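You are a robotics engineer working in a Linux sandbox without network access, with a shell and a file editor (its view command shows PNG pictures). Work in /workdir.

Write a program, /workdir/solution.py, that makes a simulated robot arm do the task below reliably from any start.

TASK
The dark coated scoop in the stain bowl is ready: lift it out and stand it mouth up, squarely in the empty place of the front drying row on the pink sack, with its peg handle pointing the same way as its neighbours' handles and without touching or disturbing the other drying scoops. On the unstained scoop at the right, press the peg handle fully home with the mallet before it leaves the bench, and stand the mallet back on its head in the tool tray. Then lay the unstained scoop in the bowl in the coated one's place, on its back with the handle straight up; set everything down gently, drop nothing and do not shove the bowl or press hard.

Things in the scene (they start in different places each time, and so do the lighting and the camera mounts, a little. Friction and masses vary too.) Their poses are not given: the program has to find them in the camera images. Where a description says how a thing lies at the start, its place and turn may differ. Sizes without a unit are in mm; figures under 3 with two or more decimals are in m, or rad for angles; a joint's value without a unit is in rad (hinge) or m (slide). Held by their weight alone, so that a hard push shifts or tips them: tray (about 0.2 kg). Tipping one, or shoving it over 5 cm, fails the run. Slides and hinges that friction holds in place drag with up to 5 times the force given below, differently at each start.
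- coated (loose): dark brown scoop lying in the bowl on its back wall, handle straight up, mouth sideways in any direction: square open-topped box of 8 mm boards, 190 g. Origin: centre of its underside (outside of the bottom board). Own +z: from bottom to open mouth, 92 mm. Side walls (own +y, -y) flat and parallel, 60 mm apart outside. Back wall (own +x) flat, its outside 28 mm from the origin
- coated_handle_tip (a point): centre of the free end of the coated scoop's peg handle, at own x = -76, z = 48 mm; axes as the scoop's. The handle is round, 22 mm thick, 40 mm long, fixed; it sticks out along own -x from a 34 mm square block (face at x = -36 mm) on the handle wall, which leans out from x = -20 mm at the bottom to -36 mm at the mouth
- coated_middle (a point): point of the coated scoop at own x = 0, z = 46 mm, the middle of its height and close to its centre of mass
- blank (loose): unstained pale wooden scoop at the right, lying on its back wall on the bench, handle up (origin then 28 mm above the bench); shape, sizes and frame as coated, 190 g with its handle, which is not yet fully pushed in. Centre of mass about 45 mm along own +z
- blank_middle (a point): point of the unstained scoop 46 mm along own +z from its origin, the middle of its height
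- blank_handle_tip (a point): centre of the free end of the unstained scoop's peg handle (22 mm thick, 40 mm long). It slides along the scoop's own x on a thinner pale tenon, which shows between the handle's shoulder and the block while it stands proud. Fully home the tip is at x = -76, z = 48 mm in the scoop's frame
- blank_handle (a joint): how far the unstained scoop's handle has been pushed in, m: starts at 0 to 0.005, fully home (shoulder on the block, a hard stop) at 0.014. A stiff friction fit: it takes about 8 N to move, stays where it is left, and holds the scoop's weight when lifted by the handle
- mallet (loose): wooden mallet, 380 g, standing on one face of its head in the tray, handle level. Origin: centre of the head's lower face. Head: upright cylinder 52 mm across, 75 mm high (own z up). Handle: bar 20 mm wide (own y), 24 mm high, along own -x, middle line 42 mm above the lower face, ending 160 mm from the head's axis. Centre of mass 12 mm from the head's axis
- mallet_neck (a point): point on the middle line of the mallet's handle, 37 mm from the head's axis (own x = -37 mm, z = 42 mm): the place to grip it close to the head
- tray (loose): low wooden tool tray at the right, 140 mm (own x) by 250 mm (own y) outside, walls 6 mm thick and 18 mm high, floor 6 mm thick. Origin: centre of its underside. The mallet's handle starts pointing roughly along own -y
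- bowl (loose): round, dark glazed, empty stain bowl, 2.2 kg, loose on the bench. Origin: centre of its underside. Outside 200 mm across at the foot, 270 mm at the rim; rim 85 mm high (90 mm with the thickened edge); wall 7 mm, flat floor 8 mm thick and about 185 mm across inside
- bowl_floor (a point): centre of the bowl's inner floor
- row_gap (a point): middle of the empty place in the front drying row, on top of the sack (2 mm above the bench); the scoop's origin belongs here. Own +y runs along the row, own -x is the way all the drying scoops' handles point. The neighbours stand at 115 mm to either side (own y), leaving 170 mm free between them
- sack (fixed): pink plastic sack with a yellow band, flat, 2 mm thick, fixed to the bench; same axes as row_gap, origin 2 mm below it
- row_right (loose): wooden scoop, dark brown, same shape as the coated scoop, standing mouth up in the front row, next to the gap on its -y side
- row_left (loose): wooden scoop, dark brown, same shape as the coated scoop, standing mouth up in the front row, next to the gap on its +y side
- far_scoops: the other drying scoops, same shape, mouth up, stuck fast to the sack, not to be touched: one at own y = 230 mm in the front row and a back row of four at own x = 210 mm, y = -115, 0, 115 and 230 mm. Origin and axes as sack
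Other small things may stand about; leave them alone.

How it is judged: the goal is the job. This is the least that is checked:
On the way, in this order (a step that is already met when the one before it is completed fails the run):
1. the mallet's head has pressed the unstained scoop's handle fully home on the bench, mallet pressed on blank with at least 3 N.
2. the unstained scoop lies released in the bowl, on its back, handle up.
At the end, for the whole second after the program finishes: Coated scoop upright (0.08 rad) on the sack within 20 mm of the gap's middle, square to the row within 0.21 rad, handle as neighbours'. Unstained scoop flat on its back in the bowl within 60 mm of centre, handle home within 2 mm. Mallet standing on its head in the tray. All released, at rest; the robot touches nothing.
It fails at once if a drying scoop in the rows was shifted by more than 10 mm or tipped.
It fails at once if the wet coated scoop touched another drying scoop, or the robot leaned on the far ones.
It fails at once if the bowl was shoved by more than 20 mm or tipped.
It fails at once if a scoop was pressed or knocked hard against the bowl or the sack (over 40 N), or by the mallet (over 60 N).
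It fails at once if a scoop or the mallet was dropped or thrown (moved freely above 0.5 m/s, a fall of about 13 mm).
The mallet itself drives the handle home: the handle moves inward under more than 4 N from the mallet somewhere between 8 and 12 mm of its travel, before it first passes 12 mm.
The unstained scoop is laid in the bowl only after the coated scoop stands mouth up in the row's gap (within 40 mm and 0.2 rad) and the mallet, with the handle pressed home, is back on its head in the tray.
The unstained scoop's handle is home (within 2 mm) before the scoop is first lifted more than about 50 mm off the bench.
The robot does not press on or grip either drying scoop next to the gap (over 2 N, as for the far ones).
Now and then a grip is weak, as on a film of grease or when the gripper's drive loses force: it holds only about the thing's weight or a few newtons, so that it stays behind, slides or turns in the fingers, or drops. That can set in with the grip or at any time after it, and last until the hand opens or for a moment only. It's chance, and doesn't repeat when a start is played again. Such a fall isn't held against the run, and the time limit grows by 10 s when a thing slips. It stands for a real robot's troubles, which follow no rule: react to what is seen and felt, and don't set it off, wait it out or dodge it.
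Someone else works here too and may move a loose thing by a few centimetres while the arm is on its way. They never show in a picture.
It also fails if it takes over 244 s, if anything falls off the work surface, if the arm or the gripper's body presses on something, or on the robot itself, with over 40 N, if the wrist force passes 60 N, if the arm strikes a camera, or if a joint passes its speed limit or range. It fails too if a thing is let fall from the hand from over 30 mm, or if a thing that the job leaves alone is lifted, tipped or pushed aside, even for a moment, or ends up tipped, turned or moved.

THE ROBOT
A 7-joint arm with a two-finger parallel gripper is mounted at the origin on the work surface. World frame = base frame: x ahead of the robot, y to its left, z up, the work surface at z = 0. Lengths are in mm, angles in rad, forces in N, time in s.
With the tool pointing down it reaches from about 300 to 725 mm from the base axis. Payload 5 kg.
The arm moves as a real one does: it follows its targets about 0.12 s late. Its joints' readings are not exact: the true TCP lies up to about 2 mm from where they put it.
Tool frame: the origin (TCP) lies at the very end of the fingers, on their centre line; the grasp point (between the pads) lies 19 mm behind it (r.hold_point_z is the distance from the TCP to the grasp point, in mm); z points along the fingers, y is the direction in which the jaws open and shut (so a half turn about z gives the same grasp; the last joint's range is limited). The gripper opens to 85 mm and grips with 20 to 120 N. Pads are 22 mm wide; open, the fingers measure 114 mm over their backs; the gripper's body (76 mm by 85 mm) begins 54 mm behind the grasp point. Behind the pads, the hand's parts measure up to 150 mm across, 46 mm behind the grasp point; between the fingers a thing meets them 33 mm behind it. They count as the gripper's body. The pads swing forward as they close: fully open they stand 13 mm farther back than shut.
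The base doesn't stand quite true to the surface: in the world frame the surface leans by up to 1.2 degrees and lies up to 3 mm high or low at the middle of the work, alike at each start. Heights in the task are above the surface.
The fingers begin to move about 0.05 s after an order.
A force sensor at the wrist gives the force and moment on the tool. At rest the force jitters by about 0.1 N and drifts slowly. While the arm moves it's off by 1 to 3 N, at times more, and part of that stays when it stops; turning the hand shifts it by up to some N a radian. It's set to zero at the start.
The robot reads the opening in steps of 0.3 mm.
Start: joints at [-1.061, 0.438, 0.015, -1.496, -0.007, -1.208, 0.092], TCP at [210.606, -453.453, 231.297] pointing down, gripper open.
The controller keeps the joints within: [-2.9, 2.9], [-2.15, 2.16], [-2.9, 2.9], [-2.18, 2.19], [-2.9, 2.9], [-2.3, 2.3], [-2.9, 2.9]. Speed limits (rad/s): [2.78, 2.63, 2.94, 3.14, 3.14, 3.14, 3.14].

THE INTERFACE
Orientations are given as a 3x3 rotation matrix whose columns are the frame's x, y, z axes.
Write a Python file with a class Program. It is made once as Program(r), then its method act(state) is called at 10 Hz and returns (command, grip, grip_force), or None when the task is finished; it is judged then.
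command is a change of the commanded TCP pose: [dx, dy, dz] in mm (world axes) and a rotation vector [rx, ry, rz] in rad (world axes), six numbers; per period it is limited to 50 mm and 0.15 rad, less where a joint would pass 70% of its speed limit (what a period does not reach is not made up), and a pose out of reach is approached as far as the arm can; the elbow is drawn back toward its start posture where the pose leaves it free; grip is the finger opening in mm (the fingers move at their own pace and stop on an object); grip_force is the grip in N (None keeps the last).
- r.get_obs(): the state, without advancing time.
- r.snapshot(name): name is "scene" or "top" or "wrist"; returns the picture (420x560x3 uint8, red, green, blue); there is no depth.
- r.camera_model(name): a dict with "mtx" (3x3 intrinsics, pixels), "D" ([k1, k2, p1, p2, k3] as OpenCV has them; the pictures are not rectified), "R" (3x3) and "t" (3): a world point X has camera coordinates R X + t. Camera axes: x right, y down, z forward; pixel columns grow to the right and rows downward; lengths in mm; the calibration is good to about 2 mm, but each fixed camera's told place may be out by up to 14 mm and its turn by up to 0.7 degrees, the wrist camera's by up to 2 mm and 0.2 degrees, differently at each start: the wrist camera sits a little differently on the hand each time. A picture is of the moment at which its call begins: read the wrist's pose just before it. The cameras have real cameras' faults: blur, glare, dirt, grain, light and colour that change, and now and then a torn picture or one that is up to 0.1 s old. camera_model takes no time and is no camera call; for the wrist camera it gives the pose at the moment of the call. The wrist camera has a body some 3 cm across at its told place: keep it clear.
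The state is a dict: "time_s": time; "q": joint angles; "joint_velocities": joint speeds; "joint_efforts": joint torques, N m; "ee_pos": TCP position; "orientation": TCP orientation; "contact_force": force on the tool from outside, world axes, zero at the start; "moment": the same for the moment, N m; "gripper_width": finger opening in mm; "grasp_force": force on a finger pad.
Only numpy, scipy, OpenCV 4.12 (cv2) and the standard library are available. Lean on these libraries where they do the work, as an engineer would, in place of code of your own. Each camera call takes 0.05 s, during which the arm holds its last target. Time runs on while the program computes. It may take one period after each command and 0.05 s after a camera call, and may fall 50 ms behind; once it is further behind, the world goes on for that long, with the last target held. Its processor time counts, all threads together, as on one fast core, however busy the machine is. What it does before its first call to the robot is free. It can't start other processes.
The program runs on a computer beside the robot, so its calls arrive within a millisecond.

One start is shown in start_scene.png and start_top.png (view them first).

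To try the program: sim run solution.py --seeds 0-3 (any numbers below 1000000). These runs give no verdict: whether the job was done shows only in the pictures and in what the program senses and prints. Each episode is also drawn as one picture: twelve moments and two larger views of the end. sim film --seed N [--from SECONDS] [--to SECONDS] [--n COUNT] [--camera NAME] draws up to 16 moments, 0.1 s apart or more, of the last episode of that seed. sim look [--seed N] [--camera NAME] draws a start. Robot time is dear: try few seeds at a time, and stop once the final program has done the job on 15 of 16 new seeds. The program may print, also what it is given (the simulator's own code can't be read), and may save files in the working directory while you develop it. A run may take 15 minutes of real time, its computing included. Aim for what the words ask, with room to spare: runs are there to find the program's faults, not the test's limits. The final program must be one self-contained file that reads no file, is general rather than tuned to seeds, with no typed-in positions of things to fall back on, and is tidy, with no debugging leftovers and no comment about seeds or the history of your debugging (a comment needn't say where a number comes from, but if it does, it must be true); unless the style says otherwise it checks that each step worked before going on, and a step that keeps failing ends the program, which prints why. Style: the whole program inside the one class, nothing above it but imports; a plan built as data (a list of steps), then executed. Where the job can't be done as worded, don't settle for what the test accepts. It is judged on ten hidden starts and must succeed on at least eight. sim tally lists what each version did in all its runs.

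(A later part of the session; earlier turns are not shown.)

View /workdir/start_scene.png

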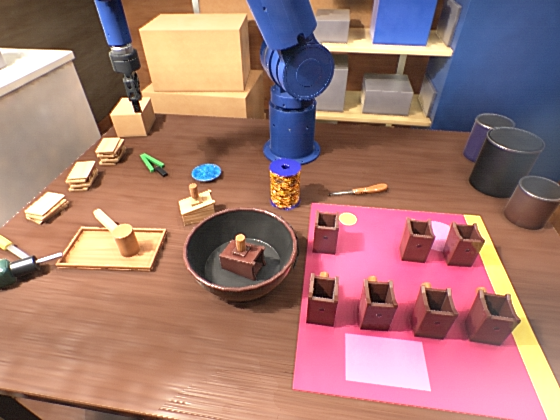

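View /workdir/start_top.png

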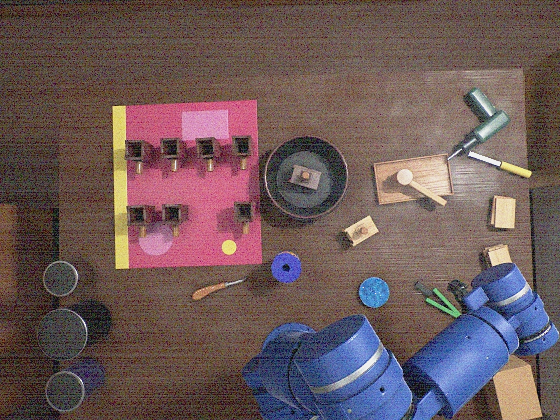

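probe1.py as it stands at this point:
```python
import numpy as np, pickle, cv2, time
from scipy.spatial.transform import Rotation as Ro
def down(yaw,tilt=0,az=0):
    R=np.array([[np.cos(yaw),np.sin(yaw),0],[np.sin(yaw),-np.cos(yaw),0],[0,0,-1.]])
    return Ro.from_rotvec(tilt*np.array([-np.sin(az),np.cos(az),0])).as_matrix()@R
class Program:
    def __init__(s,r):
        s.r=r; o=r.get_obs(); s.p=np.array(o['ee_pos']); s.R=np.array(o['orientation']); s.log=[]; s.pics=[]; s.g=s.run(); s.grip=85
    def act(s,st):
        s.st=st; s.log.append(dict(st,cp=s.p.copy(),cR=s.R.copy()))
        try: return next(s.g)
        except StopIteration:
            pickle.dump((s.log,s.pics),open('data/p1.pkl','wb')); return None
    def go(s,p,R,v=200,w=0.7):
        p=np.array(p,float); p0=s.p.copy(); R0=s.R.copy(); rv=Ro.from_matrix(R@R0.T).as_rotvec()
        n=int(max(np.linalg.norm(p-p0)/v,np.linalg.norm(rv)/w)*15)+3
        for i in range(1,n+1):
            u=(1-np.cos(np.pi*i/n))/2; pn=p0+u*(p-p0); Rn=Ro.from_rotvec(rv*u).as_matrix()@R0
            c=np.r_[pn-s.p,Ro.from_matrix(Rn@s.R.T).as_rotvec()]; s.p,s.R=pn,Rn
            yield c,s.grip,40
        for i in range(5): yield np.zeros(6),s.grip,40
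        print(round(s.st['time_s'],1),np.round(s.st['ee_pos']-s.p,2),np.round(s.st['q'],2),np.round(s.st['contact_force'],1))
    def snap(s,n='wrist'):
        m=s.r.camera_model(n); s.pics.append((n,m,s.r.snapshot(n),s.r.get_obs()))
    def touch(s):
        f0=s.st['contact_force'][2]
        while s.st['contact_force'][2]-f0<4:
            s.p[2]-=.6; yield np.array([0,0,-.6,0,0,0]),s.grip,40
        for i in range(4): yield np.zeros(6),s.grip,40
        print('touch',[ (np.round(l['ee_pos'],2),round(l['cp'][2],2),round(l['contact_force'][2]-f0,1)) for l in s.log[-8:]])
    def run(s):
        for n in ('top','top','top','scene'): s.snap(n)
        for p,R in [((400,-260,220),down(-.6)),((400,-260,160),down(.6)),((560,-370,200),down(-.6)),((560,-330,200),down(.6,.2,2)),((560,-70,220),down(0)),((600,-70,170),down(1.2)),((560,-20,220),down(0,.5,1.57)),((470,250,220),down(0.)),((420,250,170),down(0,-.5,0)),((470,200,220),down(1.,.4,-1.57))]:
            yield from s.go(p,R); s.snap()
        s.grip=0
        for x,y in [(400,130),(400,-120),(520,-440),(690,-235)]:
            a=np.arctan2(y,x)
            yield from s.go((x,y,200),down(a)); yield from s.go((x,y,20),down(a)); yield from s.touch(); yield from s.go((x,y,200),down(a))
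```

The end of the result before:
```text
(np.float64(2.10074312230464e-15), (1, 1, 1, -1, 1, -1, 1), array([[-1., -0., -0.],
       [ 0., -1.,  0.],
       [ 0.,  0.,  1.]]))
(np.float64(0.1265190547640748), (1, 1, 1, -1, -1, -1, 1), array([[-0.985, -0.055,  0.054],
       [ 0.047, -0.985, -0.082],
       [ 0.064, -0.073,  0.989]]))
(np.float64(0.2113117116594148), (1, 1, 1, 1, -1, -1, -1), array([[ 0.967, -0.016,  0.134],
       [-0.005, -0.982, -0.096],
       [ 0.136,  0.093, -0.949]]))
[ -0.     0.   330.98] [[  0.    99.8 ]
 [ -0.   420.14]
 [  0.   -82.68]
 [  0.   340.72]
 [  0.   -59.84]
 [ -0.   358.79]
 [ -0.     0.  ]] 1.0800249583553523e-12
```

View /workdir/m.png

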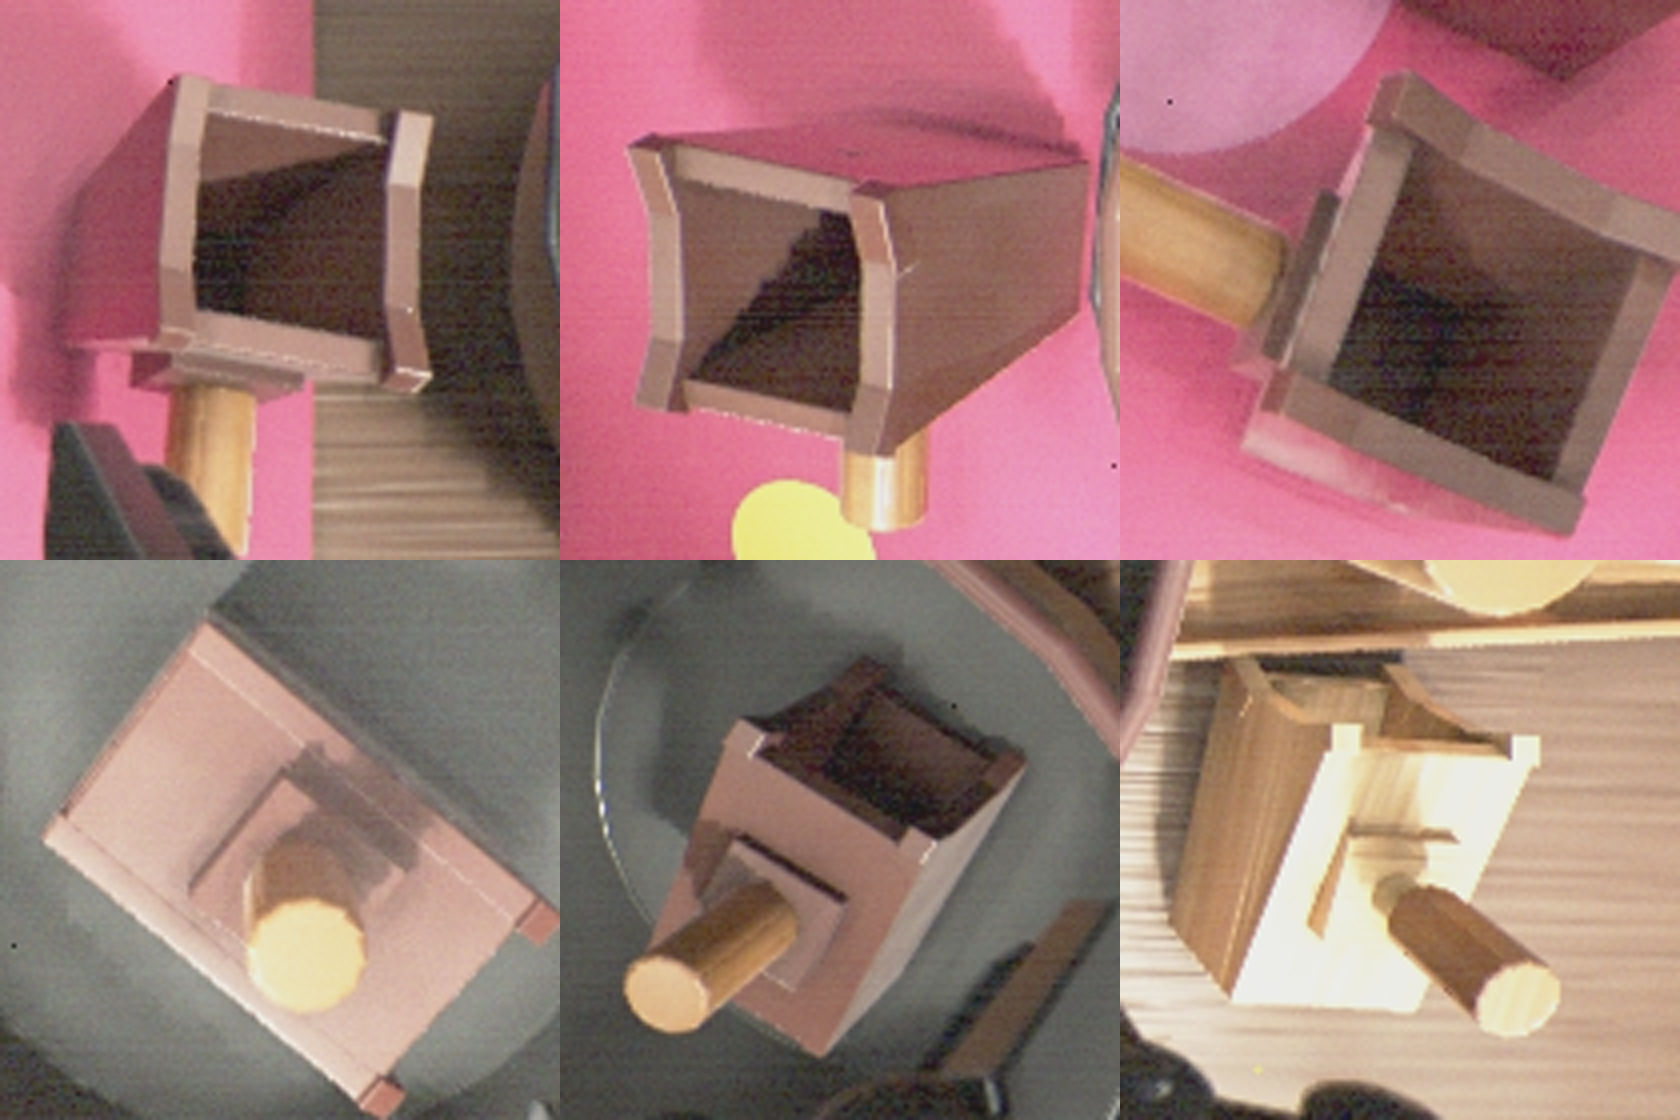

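```bash
cd /workdir; cat > fk2.py <<'E'
import pickle,numpy as np
from scipy.spatial.transform import Rotation as Ro
np.set_printoptions(precision=3,suppress=True,linewidth=150)
AX=np.array([[0,0,1],[0,1,0],[0,0,1],[0,-1,0],[0,0,1],[0,-1,0],[0,0,1.]])
LK=np.array([[0,99.8,0],[0,0,420.14],[0,-82.68,0],[0,0,340.72],[0,-59.84,0],[0,0,358.79],[0,0,0]])
def fk(q):
    R=np.eye(3);p=np.array([0,0,330.98]);o=[];a=[]
    for Rj,ax,l in zip(Ro.from_rotvec(AX*q[:,None]).as_matrix(),AX,LK):
        o.append(p);a.append(R@ax);R=R@Rj;p=p+R@l
    a=np.array(a);return p,R*[-1,-1,1],np.vstack([np.cross(a,p-np.array(o)).T/1000,a.T])
A=[];b=[]
for k in (0,11,2):
    L=pickle.load(open(f'data/w{k}.pkl','rb'))[0]; Q=np.array([l['q'] for l in L]); q0=Q[0]
    for i in range(1,len(Q)-1):
        qm=(Q[i]+Q[i+1])/2; n=np.linalg.svd(fk(qm)[2])[2][-1]; n*=np.sign(n[2])
        A.append(n*(q0-qm)); b.append(n@(Q[i+1]-Q[i]))
        if k==0 and i%6==0: print(i,qm,n,round(b[-1],4),round(A[-1].sum(),3))
A=np.array(A);b=np.array(b);x=np.linalg.lstsq(A,b,rcond=None)[0];print(x,b.std(),(A@x-b).std())
E
python3 fk2.py
```

```text
6 [-0.996  0.415  0.031 -1.533 -0.012 -1.191  0.101] [-0.499 -0.187  0.709 -0.224 -0.303  0.028  0.264] -0.0006 0.004
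12 [-0.81   0.384  0.09  -1.59  -0.035 -1.157  0.139] [-0.521 -0.175  0.712 -0.223 -0.276  0.023  0.255] -0.0049 0.026
18 [-0.6    0.409  0.176 -1.556 -0.079 -1.15   0.181] [-0.515 -0.159  0.712 -0.229 -0.284  0.018  0.262] -0.0083 0.059
24 [-0.458  0.501  0.236 -1.43  -0.125 -1.191  0.189] [-0.478 -0.144  0.708 -0.24  -0.333  0.014  0.284] -0.0088 0.089
30 [-0.406  0.534  0.232 -1.377 -0.132 -1.209  0.173] [-0.461 -0.145  0.706 -0.244 -0.353  0.014  0.288] -0.011 0.125
36 [-0.39   0.541  0.202 -1.369 -0.116 -1.209  0.126] [-0.456 -0.151  0.704 -0.244 -0.361  0.017  0.29 ] -0.0079 0.171
42 [-0.404  0.547  0.224 -1.394 -0.128 -1.181 -0.176] [-0.458 -0.145  0.7   -0.244 -0.363  0.015  0.296] -0.0081 0.23
48 [-0.439  0.556  0.275 -1.441 -0.162 -1.133 -0.622] [-0.462 -0.13   0.694 -0.244 -0.367  0.007  0.307] -0.0115 0.297
54 [-0.451  0.569  0.292 -1.465 -0.177 -1.1   -0.939] [-0.46  -0.124  0.687 -0.243 -0.376  0.004  0.317] -0.0094 0.376
60 [-0.429  0.579  0.257 -1.464 -0.162 -1.089 -1.001] [-0.454 -0.131  0.683 -0.243 -0.386  0.008  0.321] -0.0112 0.437
66 [-0.412  0.584  0.196 -1.441 -0.12  -1.08  -0.959] [-0.443 -0.145  0.678 -0.243 -0.401  0.02   0.321] -0.0076 0.489
72 [-0.42   0.586  0.089 -1.408 -0.04  -1.048 -0.722] [-0.423 -0.168  0.669 -0.24  -0.427  0.041  0.322] -0.0018 0.508
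78 [-0.442  0.598 -0.022 -1.36   0.029 -1.012 -0.367] [-0.393 -0.189  0.657 -0.235 -0.462  0.059  0.325] 0.0041 0.484
84 [-0.46   0.618 -0.09  -1.312  0.054 -0.996 -0.057] [-0.368 -0.201  0.648 -0.232 -0.49   0.066  0.327] 0.0078 0.433
90 [-0.484  0.622 -0.088 -1.301  0.042 -0.992  0.045] [-0.365 -0.201  0.646 -0.233 -0.494  0.063  0.327] 0.0102 0.385
96 [-0.504  0.611 -0.048 -1.318  0.014 -0.985  0.025] [-0.377 -0.193  0.649 -0.235 -0.484  0.057  0.327] 0.0062 0.345
102 [-0.557  0.606  0.041 -1.359 -0.051 -0.95  -0.275] [-0.394 -0.173  0.646 -0.24  -0.475  0.044  0.335] 0.0012 0.334
108 [-0.62   0.606  0.141 -1.408 -0.128 -0.904 -0.712] [-0.408 -0.149  0.64  -0.243 -0.47   0.028  0.347] -0.0044 0.359
114 [-0.647  0.612  0.183 -1.429 -0.164 -0.878 -0.989] [-0.41  -0.138  0.634 -0.244 -0.473  0.021  0.355] -0.0074 0.406
120 [-0.631  0.627  0.158 -1.422 -0.148 -0.877 -1.023] [-0.403 -0.143  0.63  -0.243 -0.483  0.025  0.358] -0.0086 0.451
126 [-0.536  0.613  0.11  -1.434 -0.125 -0.895 -0.915] [-0.405 -0.155  0.634 -0.241 -0.475  0.028  0.354] -0.0044 0.486
132 [-0.305  0.569  0.05  -1.455 -0.097 -0.984 -0.575] [-0.424 -0.174  0.658 -0.236 -0.437  0.025  0.332] -0.0018 0.507
138 [-0.077  0.557  0.036 -1.408 -0.064 -1.117 -0.179] [-0.431 -0.183  0.682 -0.236 -0.405  0.027  0.309] -0.0012 0.511
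144 [ 0.043  0.566  0.048 -1.333 -0.04  -1.207  0.071] [-0.426 -0.184  0.695 -0.239 -0.397  0.033  0.295] 0.0031 0.502
150 [ 0.053  0.573  0.064 -1.32  -0.038 -1.221  0.104] [-0.424 -0.181  0.696 -0.24  -0.396  0.034  0.294] 0.0008 0.49
156 [ 0.036  0.573  0.09  -1.332 -0.053 -1.216 -0.002] [-0.429 -0.175  0.696 -0.241 -0.392  0.031  0.295] -0.0001 0.492
162 [-0.012  0.573  0.165 -1.386 -0.098 -1.169 -0.397] [-0.443 -0.156  0.692 -0.243 -0.385  0.022  0.304] -0.0044 0.521
168 [-0.056  0.573  0.23  -1.436 -0.14  -1.121 -0.828] [-0.452 -0.139  0.688 -0.243 -0.382  0.013  0.313] -0.0084 0.576
174 [-0.06   0.583  0.236 -1.45  -0.147 -1.098 -1.012] [-0.45  -0.136  0.682 -0.243 -0.39   0.012  0.319] -0.0088 0.627
180 [-0.028  0.589  0.194 -1.441 -0.121 -1.094 -1.019] [-0.443 -0.145  0.679 -0.243 -0.399  0.018  0.321] -0.0068 0.68
186 [ 0.118  0.571  0.146 -1.441 -0.059 -1.061 -0.773] [-0.439 -0.156  0.676 -0.241 -0.406  0.035  0.319] -0.0045 0.713
192 [ 0.37   0.556  0.086 -1.429 -0.022 -1.001 -0.31 ] [-0.429 -0.168  0.667 -0.239 -0.425  0.046  0.321] -0.0014 0.716
198 [ 0.561  0.577  0.041 -1.363 -0.034 -0.972  0.054] [-0.405 -0.175  0.657 -0.239 -0.457  0.046  0.324] 0.0005 0.685
204 [ 0.582  0.584  0.036 -1.351 -0.048 -0.97   0.106] [-0.401 -0.176  0.655 -0.24  -0.463  0.043  0.326] 0.0004 0.671
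210 [ 0.564  0.584  0.063 -1.359 -0.068 -0.959  0.002] [-0.404 -0.17   0.654 -0.241 -0.462  0.039  0.328] -0.0004 0.674
216 [ 0.512  0.589  0.145 -1.4   -0.13  -0.919 -0.383] [-0.414 -0.15   0.648 -0.244 -0.46   0.027  0.339] -0.0049 0.71
222 [ 0.465  0.602  0.217 -1.437 -0.19  -0.879 -0.804] [-0.418 -0.131  0.638 -0.244 -0.465  0.014  0.353] -0.0094 0.771
228 [ 0.459  0.615  0.225 -1.445 -0.199 -0.865 -0.986] [-0.414 -0.127  0.632 -0.244 -0.473  0.013  0.36 ] -0.0096 0.824
234 [ 0.488  0.621  0.182 -1.434 -0.168 -0.863 -1.003] [-0.406 -0.137  0.628 -0.244 -0.481  0.021  0.361] -0.0094 0.875
240 [ 0.54   0.612  0.107 -1.465 -0.12  -0.799 -0.897] [-0.395 -0.149  0.61  -0.239 -0.501  0.034  0.376] -0.0047 0.91
246 [ 0.65   0.587 -0.026 -1.539 -0.062 -0.669 -0.63 ] [-0.369 -0.166  0.566 -0.228 -0.54   0.052  0.412] -0.0009 0.91
252 [ 0.843  0.586 -0.226 -1.611 -0.021 -0.523 -0.224] [-0.307 -0.18   0.483 -0.208 -0.607  0.065  0.474] 0.0042 0.799
258 [ 1.077  0.657 -0.459 -1.633  0.021 -0.437  0.23 ] [-0.214 -0.188  0.384 -0.183 -0.669  0.077  0.533] 0.0088 0.541
264 [ 1.24   0.748 -0.626 -1.623  0.06  -0.426  0.602] [-0.154 -0.198  0.336 -0.168 -0.694  0.082  0.555] 0.0137 0.309
270 [ 1.302  0.796 -0.684 -1.604  0.055 -0.447  0.825] [-0.138 -0.208  0.333 -0.163 -0.699  0.078  0.553] 0.016 0.193
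276 [ 1.3    0.797 -0.664 -1.606 -0.004 -0.452  0.893] [-0.146 -0.208  0.335 -0.165 -0.698  0.064  0.551] 0.0149 0.14
282 [ 1.446  0.899 -0.788 -1.733 -0.029 -0.247  1.056] [-0.067 -0.135  0.174 -0.144 -0.722  0.082  0.631] 0.0112 -0.366
288 [ 1.746  1.412 -1.037 -1.89   0.233  0.086  1.29 ] [-0.012 -0.05   0.019  0.12   0.673 -0.124 -0.717] 0.008 1.008
294 [ 1.782  1.506 -1.066 -1.896  0.324  0.11   1.299] [-0.014 -0.065  0.019  0.118  0.666 -0.117 -0.724] 0.0061 0.987
[-0.001  0.054  0.058  0.05   0.025  0.047 -0.003] 0.007102386533949597 0.001506732005433332
```

```bash
cd /workdir; python3 - <<'E'
src=open('probe1.py').read()
i=src.index('    def touch(s):')
src=src[:i]+'''    def touch(s):
        for i in range(4): s.p[2]-=.3; yield np.array([0,0,-.3,0,0,0]),s.grip,40
        f0=s.st['contact_force'][2]
        while s.st['contact_force'][2]-f0<3:
            s.p[2]-=.3; yield np.array([0,0,-.3,0,0,0]),s.grip,40
        s.p[2]+=.7; yield np.array([0,0,.7,0,0,0]),s.grip,40
        for i in range(3): yield np.zeros(6),s.grip,40
        print('touch',np.round(s.log[-5]['ee_pos'],2),[round(float(l['contact_force'][2]-f0),1) for l in s.log[-9:]])
    def run(s):
        s.grip=0
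        for x,y in TG:
            a=np.arctan2(y,x)
            yield from s.go((x,y,150),down(a),300); yield from s.go((x,y,15),down(a)); yield from s.touch(); yield from s.go((x,y,150),down(a))
'''
src=src.replace("        print(round(s.st","        0 and print(round(s.st")
for k,tg in {0:[(400,-500),(690,-200),(330,420)],13:[(500,-450),(330,-130),(680,-60),(690,130),(330,400)]}.items():
    open(f'pr_{k}.py','w').write(src.replace("data/p1.pkl",f"data/t{k}.pkl")+f'\nTG={tg}\n')
E
for k in 0 13; do sim run pr_$k.py --seeds $k & done; wait
```

```text
seed 0: ran (35.3 s)
  peaks (forces smoothed over 0.04 s; joint_speed as a share of its limit): {'wrist_N': 12.13, 'joint_speed': 0.21}
  printed:
    touch [ 400.43 -500.72    5.37] [0.0, 0.5, 0.2, 0.6, 8.3, 7.6, 7.0, 6.5, 5.9]
    touch [ 6.9015e+02 -2.0039e+02  7.0000e-02] [-0.1, 0.1, 0.4, 1.1, 7.9, 7.2, 5.9, 5.0, 4.5]
    touch [330.25 419.86   4.05] [0.3, 0.3, 0.3, 0.7, 10.9, 9.9, 4.4, 1.0, 0.2]
seed 0 drawn, picture: /workdir/pics/film_27_0.png
1 run
seed 13: ran (56.0 s)
  peaks (forces smoothed over 0.04 s; joint_speed as a share of its limit): {'wrist_N': 19.66, 'joint_speed': 0.29}
  printed:
    touch [ 500.2  -450.42    3.7 ] [0.3, 0.1, 0.1, 0.8, 5.0, 7.9, 6.5, 5.4, 4.6]
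    touch [ 330.11 -130.36    5.72] [0.6, 0.8, 0.8, 0.8, 15.9, 19.2, 10.6, 5.4, 2.6]
    touch [ 6.8009e+02 -6.0620e+01 -1.0000e-01] [0.1, 0.0, -0.1, 2.7, 7.3, 7.7, 7.7, 7.7, 7.7]
    touch [690.13 129.66  -0.8 ] [-0.6, -0.5, -0.4, -0.7, 4.9, 7.4, 6.9, 6.7, 6.4]
    touch [330.12 399.67   4.18] [0.2, 0.1, -0.2, 0.1, 3.7, 7.6, 2.8, 0.5, -0.1]
seed 13 drawn, picture: /workdir/pics/film_26_13.png
1 run
```

```bash
cd /workdir; cat > head.txt <<'E'
import cv2
import numpy as np
from scipy.spatial import ConvexHull
from scipy.spatial.transform import Rotation


class Program:
E
cat > vision.txt <<'E'
    # ------------------------------------------------------------------ geometry

    @staticmethod
    def pose(p=(0, 0, 0), R=np.eye(3)):
        T = np.eye(4)
        T[:3, :3], T[:3, 3] = R, p
        return T

    @staticmethod
    def turn(*rotvec):
        return Rotation.from_rotvec(rotvec).as_matrix()

    @staticmethod
    def apply(T, points):
        return np.asarray(points, float) @ T[:3, :3].T + T[:3, 3]

    @staticmethod
    def apart(A, B):
        """Distance and angle between two poses."""
        cos = (np.trace(A[:3, :3].T @ B[:3, :3]) - 1) / 2
        return np.linalg.norm(A[:3, 3] - B[:3, 3]), np.arccos(np.clip(cos, -1, 1))

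    @staticmethod
    def box(xs, ys, zs):
        return np.array([(x, y, z) for x in xs for y in ys for z in zs], float)

    @staticmethod
    def cylinder(radius, z0, z1, sides=20):
        a = np.arange(sides) * 2 * np.pi / sides
        return np.vstack([np.c_[radius * np.cos(a), radius * np.sin(a), np.full(sides, z)]
                          for z in (z0, z1)])

    def on_bench(self, x, y, height=0.0, yaw=0.0):
        """The frame that lies level with the bench, `height` above the place (x, y)."""
        z0, slope_x, slope_y = self.BENCH
        R = self.turn(slope_y, -slope_x, 0) @ self.turn(0, 0, yaw)
        return self.pose((x, y, z0 + slope_x * x + slope_y * y + height), R)

    def height(self, points):
        """Height of world points above the bench."""
        return points[..., 2] - self.BENCH[0] - points[..., :2] @ self.BENCH[1:]

    # ------------------------------------------------------------------ shapes

    def shape(self, solids, loops=(), step=4.0):
        """Edge model of convex solids and further closed lines, as evenly spaced samples.

        A sample has a point, a tangent and the normals of the faces that meet there. A "soft"
        one lies on a rounded surface and shows only where it is part of the outline.
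        """
        edges, planes = [], []
        for corners in solids:
            hull = ConvexHull(corners)
            planes.append(np.unique(hull.equations.round(4), axis=0))
            normal = hull.equations[:, :3]
            for i, others in enumerate(hull.neighbors):
                for k, j in enumerate(others):
                    cos = normal[i] @ normal[j]
                    if i < j and cos < 0.9999:
                        a, b = corners[np.delete(hull.simplices[i], k)]
                        edges.append((a, b, normal[i], normal[j], cos > 0.85))
        for loop in loops:
            edges += [(a, b, a * 0, a * 0, False) for a, b in zip(loop, np.roll(loop, 1, axis=0))]
        rows = []
        for a, b, n1, n2, soft in edges:
            length = np.linalg.norm(b - a)
            count = max(1, round(length / step))
            rows += [np.r_[a + (b - a) * (k + 0.5) / count, (b - a) / length, n1, n2, soft]
                     for k in range(count)]
        rows = np.array(rows)
        return {"point": rows[:, :3], "tangent": rows[:, 3:6], "n1": rows[:, 6:9],
                "n2": rows[:, 9:12], "soft": rows[:, 12] > 0, "planes": planes,
                "corners": np.vstack(solids) if solids else rows[:, :3]}

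    def scoop_solids(self, proud=0.0):
        """Body, peg, block and the four horns of the side walls."""
        sides = (-30, 30)
        solids = [np.vstack([self.box((-20, 28), sides, (0,)), self.box((-35, 28), sides, (85,))]),
                  self.cylinder(11, -76 - proud, -36 - proud)[:, [2, 1, 0]] + (0, 0, 48),
                  self.box((-36, -22), (-17, 17), (31, 65))]
        for ys in ((-30, -22), (22, 30)):
            for outline in (((28, 80), (28, 92), (23, 92), (8, 85), (8, 80)),
                            ((-34, 80), (-36, 92), (-31, 92), (-16, 85), (-16, 80))):
                solids.append(np.array([(x, y, z) for x, z in outline for y in ys], float))
        return solids

    def rectangle(self, xs, ys, z):
        return self.box(xs, ys, (z,))[[0, 1, 3, 2]]

    def build_shapes(self):
        mouth = self.rectangle((-27, 20), (-22, 22), 85)
        places = [np.array([x, y, 0.0]) for x, y in self.ROW_PLACES]
        return {
            "scoop": self.shape(self.scoop_solids(), [mouth]),
            "proud": self.shape(self.scoop_solids(11.5), [mouth]),
            "row": self.shape([s + p for p in places for s in self.scoop_solids()[:2]],
                              [mouth + p for p in places], step=8),
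            "mallet": self.shape([self.cylinder(26, 0, 75, 36),
                                  self.box((-160, -20), (-10, 10), (30, 54))], step=5),
            "tray": self.shape([self.box((-70, 70), (-125, 125), (0, 18))],
                               [self.rectangle((-64, 64), (-119, 119), 18)], step=10),
            "bowl": self.shape([], [self.cylinder(r, z, z, 60)[:60]
                                    for r, z in ((136, 85), (127, 86), (92.5, 8))], step=20),
        }

    def visible_edges(self, shape, T, view):
        """World points and image normals of the model's edge samples that the camera can see."""
        eye = (view["eye"] - T[:3, 3]) @ T[:3, :3]
        ray = eye - shape["point"]
        outline = (ray * shape["n1"]).sum(1) * (ray * shape["n2"]).sum(1) < 0
        keep = np.flatnonzero(outline | ~shape["soft"])
        for planes in shape["planes"]:
            start = shape["point"][keep] @ planes[:, :3].T + planes[:, 3] + 0.3
            rate = ray[keep] @ planes[:, :3].T + 1e-9
            cross = -start / rate
            enter = np.where(rate < 0, cross, 0).max(1)
            leave = np.where(rate > 0, cross, 1).min(1)
            keep = keep[leave <= np.maximum(enter, 0)]
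        points = self.apply(T, shape["point"][keep])
        along = (self.project(view, points + shape["tangent"][keep] @ T[:3, :3].T)
                 - self.project(view, points))
        length = np.linalg.norm(along, axis=1)
        clear = length > 0.3 * np.median(length)
        return points[clear], (along[:, ::-1] * (1, -1) / (length[:, None] + 1e-9))[clear]

    # ------------------------------------------------------------------ pictures

    @staticmethod
    def project(view, points):
        h = points @ view["P"][:, :3].T + view["P"][:, 3]
        return h[..., :2] / np.maximum(h[..., 2:], 1.0)

    @staticmethod
    def sample(image, uv):
        return cv2.remap(image, uv.astype(np.float32), None, cv2.INTER_LINEAR)

    def make_view(self, camera, frames, screens=()):
        """An undistorted picture with its edge field; `screens` are solids that hide things."""
        K, R, t = (np.array(camera[k], float) for k in ("mtx", "R", "t"))
        a, b, c = frames
        median = np.maximum(np.minimum(a, b), np.minimum(np.maximum(a, b), c))
        image = cv2.undistort(median, K, np.array(camera["D"], float)).astype(np.float32)
        view = {"P": K @ np.c_[R, t], "eye": -R.T @ t, "image": image}

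        hidden = np.ones(image.shape[:2], np.uint8)
        hidden[8:-8, 8:-8] = 0
        for corners in screens:
            uv = np.clip(self.project(view, corners), -5000, 5000).astype(np.int32)
            cv2.fillConvexPoly(hidden, cv2.convexHull(uv), 1)
        view["open"] = 1 - hidden.astype(np.float32)

        smooth = cv2.GaussianBlur(image, (0, 0), 0.8)
        gx, gy = (cv2.Scharr(smooth, -1, *d, scale=1 / 32) for d in ((1, 0), (0, 1)))
        add = np.ones((1, 3), np.float32)
        cos2, sin2 = cv2.transform(gx * gx - gy * gy, add), cv2.transform(2 * gx * gy, add)
        power = cv2.magnitude(cos2, sin2) + 1e-6
        size = np.sqrt(power)
        contrast = size / (cv2.GaussianBlur(size, (0, 0), 4) + 0.5)
        strength = np.tanh(np.maximum(contrast - 0.8, 0) / 1.2) * view["open"]
        view["field"] = cv2.merge([strength, cos2 / power, sin2 / power])
        return view

    def edge_response(self, view, uv, normals):
        """How clearly an edge of each sample's direction shows at the pixels uv[sample, k]."""
        f = self.sample(view["field"], uv)
        nx, ny = normals[:, :1], normals[:, 1:]
        agree = f[..., 1] * (nx * nx - ny * ny) + f[..., 2] * 2 * nx * ny
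        return f[..., 0] * np.maximum(agree, 0) ** 3

    def direction_maps(self, view):
        """Slightly widened edge strength for each of twelve edge directions."""
        if "maps" not in view:
            strength, cos2, sin2 = cv2.split(view["field"])
            maps = []
            for a in np.arange(12) * np.pi / 6:
                agree = np.maximum(cos2 * float(np.cos(a)) + sin2 * float(np.sin(a)), 0)
                widened = cv2.dilate(strength * agree * agree * agree, np.ones((3, 3), np.uint8))
                maps.append(cv2.GaussianBlur(widened, (0, 0), 1.0) + 0.2 * (1 - view["open"]))
            view["maps"] = np.array(maps, np.float32)
        return view["maps"]

    # ------------------------------------------------------------------ model fitting

    def sweep(self, shape, views, starts, reach, step, count, axes=None):
        """The best poses among `starts`, each shifted over a square grid along two axes."""
        axes = self.on_bench(0, 0)[:3, :2] if axes is None else axes
        ticks = np.arange(-round(reach / step), round(reach / step) + 1) * step
        shifts = np.array([(a, b) for a in ticks for b in ticks]) @ axes.T
        found = []
        for T in starts:
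            score = np.zeros(len(shifts))
            for view in views:
                maps = self.direction_maps(view)
                _, rows, cols = maps.shape
                points, normals = self.visible_edges(shape, T, view)
                pick = np.linspace(0, len(points) - 1, min(len(points), 110)).astype(int)
                layer = np.round(np.arctan2(normals[pick, 1], normals[pick, 0]) * 12 / np.pi) % 12
                base = (view["P"][:, :3] @ points[pick].T + view["P"][:, 3:]).astype(np.float32)
                moved = (view["P"][:, :3] @ shifts.T).astype(np.float32)
                u, v, w = base[:, :, None] + moved[:, None, :]
                w = np.maximum(w, 1)
                u = np.clip(u / w + 0.5, 0, cols - 1).astype(np.int32)
                v = np.clip(v / w + 0.5, 0, rows - 1).astype(np.int32)
                index = (layer.astype(np.int32)[:, None] * rows + v) * cols + u
                score += maps.take(index).mean(0)
            grid = score.reshape(len(ticks), -1)
            peaks = np.flatnonzero(grid >= cv2.dilate(grid, np.ones((5, 5), np.uint8)))
            for k in peaks[np.argsort(-score[peaks])[:3]]:
                found.append((score[k], self.pose(shifts[k]) @ T))
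        best = []
        for _, T in sorted(found, key=lambda f: -f[0]):
            if all(d > 2 * step or a > 0.3 for d, a in (self.apart(T, B) for B in best)):
                best.append(T)
                if len(best) == count:
                    break
        return best

    def refine(self, shape, views, T, freedom):
        """Pull a pose onto the nearest edges; the columns of `freedom` are the allowed twists."""
        for sigma in (4, 3, 2.5, 2, 1.5, 1.5, 1.2):
            offsets = np.linspace(-2 * sigma, 2 * sigma, 25)
            centre = self.apply(T, shape["corners"].mean(0))
            H, g = np.eye(freedom.shape[1]) * 0.3, np.zeros(freedom.shape[1])
            for view in views:
                points, normals = self.visible_edges(shape, T, view)
                uv = self.project(view, points)
                response = self.edge_response(
                    view, uv[:, None] + offsets[:, None] * normals[:, None], normals)
                response = response * np.exp(-0.5 * (offsets / (1.5 * sigma)) ** 2)
                error = offsets[response.argmax(1)]
                weight = response.max(1) / (1 + (error / sigma) ** 2)
                P = view["P"]
                depth = np.maximum(points @ P[2, :3] + P[2, 3], 1)[:, None]
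                push = (normals @ P[:2, :3] - (normals * uv).sum(1)[:, None] * P[2, :3]) / depth
                J = np.c_[push, np.cross(points - centre, push) / 40] @ freedom
                H += J.T @ (J * weight[:, None])
                g += J.T @ (weight * error)
            twist = freedom @ np.linalg.solve(H, g)
            T = self.pose(centre + twist[:3], self.turn(*twist[3:] / 40)) @ self.pose(-centre) @ T
        return T

    def quality(self, shape, views, T):
        """Mean edge response along the model's edges; hidden ones count as nearly absent."""
        scores = []
        for view in views:
            points, normals = self.visible_edges(shape, T, view)
            uv = self.project(view, points)[:, None]
            near = uv + np.array([-1.0, 0, 1])[:, None] * normals[:, None]
            seen = self.sample(view["open"], uv).sum()
            total = self.edge_response(view, near, normals).max(1).sum()
            unseen = 0.3 * (len(points) - seen)
            scores.append((total + 0.15 * unseen) / (seen + unseen))
        return float(np.mean(scores))

    def fit(self, shape, views, starts, reach, step=4.0, count=6):
        """Candidate poses of a thing that rests level, as (quality, pose), the best first."""
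        freedom = np.kron(np.eye(2), self.on_bench(0, 0)[:3, :3])[:, [0, 1, 5]]
        poses = [self.refine(shape, views, T, freedom)
                 for T in self.sweep(shape, views, starts, reach, step, count)]
        return sorted(((self.quality(shape, views, T), T) for T in poses), key=lambda f: -f[0])

    def hand_solids(self, width):
        """Outline of the fingers and the palm in the tool frame, for masking the wrist picture."""
        back = self.pad_setback(width)
        solids = [self.box((-34, 34), (-40, 40), (-76, -100))]
        for side in (-1, 1):
            pad = side * np.array([width / 2 - 2, width / 2 + 16])
            solids.append(self.box((-13, 13), pad, (2 - back, -42 - back)))
            solids.append(np.vstack([
                self.box((-21, 21), pad + side * np.array([-4, 14]), (-40 - back,)),
                self.box((-21, 21), side * np.array([5, 72]), (-92,))]))
        return solids

    @staticmethod
    def pad_setback(width):
        return 13 * (width / 85) ** 2

E
cat > consts.txt <<'E'
    BENCH = np.array([11.4, -0.0171, -0.0022])
    ROW_PLACES = [(0, -115), (0, 115), (0, 230), (210, -115), (210, 0), (210, 115), (210, 230)]
E
cat head.txt consts.txt vision.txt > vis.py
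cat > dev.py <<'E'
import cv2,numpy as np,pickle,time
np.set_printoptions(precision=2,suppress=True,linewidth=160)
def wview(p,rec):
    n,m,im,o=rec; T=p.pose(o['ee_pos'],o['orientation'])
    return p.make_view(m,[im]*3,[p.apply(T,s) for s in p.hand_solids(o['gripper_width'])])
def draw(p,v,items,crop=None,z=1):
    im=cv2.resize((v['image']*(0.6+0.4*v['open'][...,None]))[...,::-1].astype(np.uint8),None,fx=z,fy=z,interpolation=cv2.INTER_CUBIC)
    for sh,T in items:
        for u in (p.project(v,p.visible_edges(sh,T,v)[0])+.5)*z-.5: cv2.circle(im,tuple(np.clip(np.round(u),-9999,9999).astype(int)),0 if z<2 else 1,(0,160,0) if z>1 else (0,255,0),-1)
    if crop is not None:
        c=p.project(v,crop[0])*z; im=cv2.getRectSubPix(im,(crop[1],crop[1]),(float(round(c[0])),float(round(c[1]))))
    return im
def grid(ims,n,f='m.png'):
    ims=list(ims)+[ims[0]*0]*(-len(ims)%n); cv2.imwrite(f,np.vstack([np.hstack(ims[i:i+n]) for i in range(0,len(ims),n)]))
E
cat > t1.py <<'E'
from dev import *; from vis import Program
p=Program(); S=p.build_shapes()
TG={0:[(544,-193),(553,-385),(574,8),(586,341)],11:[(412,-205),(520,-205),(508,20),(529,359)],2:[(490,-181),(673,-253),(661,8),(559,341)]}
back=p.pose((0,0,28),p.turn(0,np.pi/2,0))@p.pose((0,0,-46))
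ims=[]
for k,tg in TG.items():
    pics=pickle.load(open(f'data/w{k}.pkl','rb'))[1]
    for i,(sh,h,rest) in enumerate([('proud',0,back),('mallet',6,np.eye(4)),('scoop',8,back),('row',2,np.eye(4))]):
        for j in (0,1):
            t=time.time(); v=wview(p,pics[2*i+j])
            yaws=np.arange(36)*np.pi/18 if i<3 else np.arange(-10,11)*.03
            f=p.fit(S[sh],[v],[p.on_bench(*tg[i],h,y)@rest for y in yaws],50)
            T=f[0][1]; c=p.apply(T,np.linalg.inv(rest)[:3,3])
            print(k,sh,c,np.round(np.degrees(np.arctan2(T[1,1],T[0,1])),1),np.array([a for a,_ in f]),np.array([p.apart(T,b)[1] for a,b in f]),round(time.time()-t,2))
            ims.append(draw(p,v,[(S[sh],T)],(c+[0,0,40],330),2 if i%2==0 else 1))
grid(ims,6)
E
python3 t1.py
```

View /workdir/m.png

```text
0 proud [ 545.43 -193.55    2.5 ] 64.7 [0.45 0.45 0.42 0.41 0.29 0.2 ] [0.   0.   3.14 3.14 3.13 1.53] 0.22
0 proud [ 541.64 -193.02    2.56] 64.4 [0.31 0.31 0.26 0.26 0.18 0.16] [0.   0.   3.1  3.12 3.13 0.07] 0.13
0 mallet [ 551.96 -368.04    8.77] 169.7 [0.52 0.36 0.27 0.22 0.21 0.18] [0.   0.   0.   0.18 0.18 0.2 ] 0.09
0 mallet [ 553.75 -371.1     8.75] 169.5 [0.55 0.32 0.27 0.25 0.25 0.24] [0.   0.   0.2  0.29 2.97 0.53] 0.09
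0 scoop [562.98   7.36   9.76] -20.0 [0.42 0.42 0.41 0.34 0.33 0.26] [0.   0.   0.01 3.08 3.07 3.1 ] 0.12
0 scoop [566.39   6.34   9.7 ] -19.7 [0.43 0.43 0.43 0.24 0.24 0.2 ] [0.   0.   0.   3.12 0.01 3.11] 0.13
0 row [579.32 322.62   2.78] 82.0 [0.33 0.28 0.25 0.17 0.17 0.15] [0.   0.03 0.02 0.1  0.06 0.16] 0.38
0 row [582.73 330.19   2.71] 80.5 [0.29 0.27 0.23 0.19 0.19 0.18] [0.   0.03 0.07 0.02 0.1  0.06] 0.37
11 proud [ 428.54 -206.34    4.53] 88.6 [0.46 0.44 0.44 0.43 0.35 0.28] [0.   3.12 3.11 3.13 0.01 1.55] 0.13
11 proud [ 428.73 -209.35    4.53] -93.0 [0.38 0.35 0.34 0.27 0.27 0.25] [0.   0.07 3.12 1.65 3.1  1.65] 0.13
11 mallet [ 536.34 -202.98    8.68] 173.9 [0.54 0.39 0.35 0.33 0.29 0.23] [0.   0.08 1.63 1.29 0.11 0.1 ] 0.09
11 mallet [ 539.29 -205.01    8.63] 174.2 [0.56 0.41 0.38 0.34 0.3  0.27] [0.   0.39 0.88 1.49 1.15 0.46] 0.09
11 scoop [518.92  14.01  10.5 ] 32.5 [0.41 0.4  0.39 0.38 0.38 0.21] [0.   3.11 3.07 3.13 0.   0.03] 0.13
11 scoop [522.26  14.01  10.44] 32.4 [0.42 0.41 0.31 0.25 0.24 0.22] [0.   0.02 3.11 3.1  0.13 1.58] 0.14
11 row [548.92 339.19   3.27] 81.4 [0.32 0.31 0.21 0.15 0.15 0.14] [0.   0.02 0.05 0.08 0.11 0.15] 0.37
11 row [554.95 341.22   3.16] 81.6 [0.31 0.28 0.23 0.22 0.17 0.15] [0.   0.03 0.1  0.05 0.08 0.09] 0.38
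2 proud [ 483.4  -180.49    3.53] -77.7 [0.53 0.53 0.53 0.46 0.46 0.28] [0.   0.   0.01 3.09 3.09 0.02] 0.13
2 proud [ 503.68 -192.57    3.21] -84.8 [0.4  0.39 0.38 0.24 0.23 0.22] [0.   0.03 3.07 0.07 0.17 0.02] 0.13
2 mallet [ 659.55 -252.75    6.68] 137.4 [0.63 0.35 0.34 0.25 0.19 0.19] [0.   0.02 0.   0.72 0.74 0.72] 0.09
2 mallet [ 662.54 -255.6     6.63] 136.4 [0.41 0.33 0.29 0.29 0.22 0.2 ] [0.   0.58 0.32 1.11 0.96 0.58] 0.09
2 scoop [645.06   4.6    8.36] -101.6 [0.5  0.5  0.5  0.4  0.4  0.26] [0.   0.   0.   3.14 3.13 0.01] 0.12
2 scoop [648.77   3.06   8.3 ] -101.1 [0.52 0.52 0.51 0.43 0.41 0.4 ] [0.   0.01 0.02 3.07 3.02 3.14] 0.13
2 row [553.58 329.46   3.21] 81.9 [0.29 0.27 0.22 0.17 0.16 0.16] [0.   0.03 0.04 0.11 0.04 0.09] 0.35
2 row [561.05 330.33   3.08] 82.2 [0.32 0.28 0.25 0.23 0.22 0.21] [0.   0.03 0.07 0.03 0.09 0.05] 0.37
```

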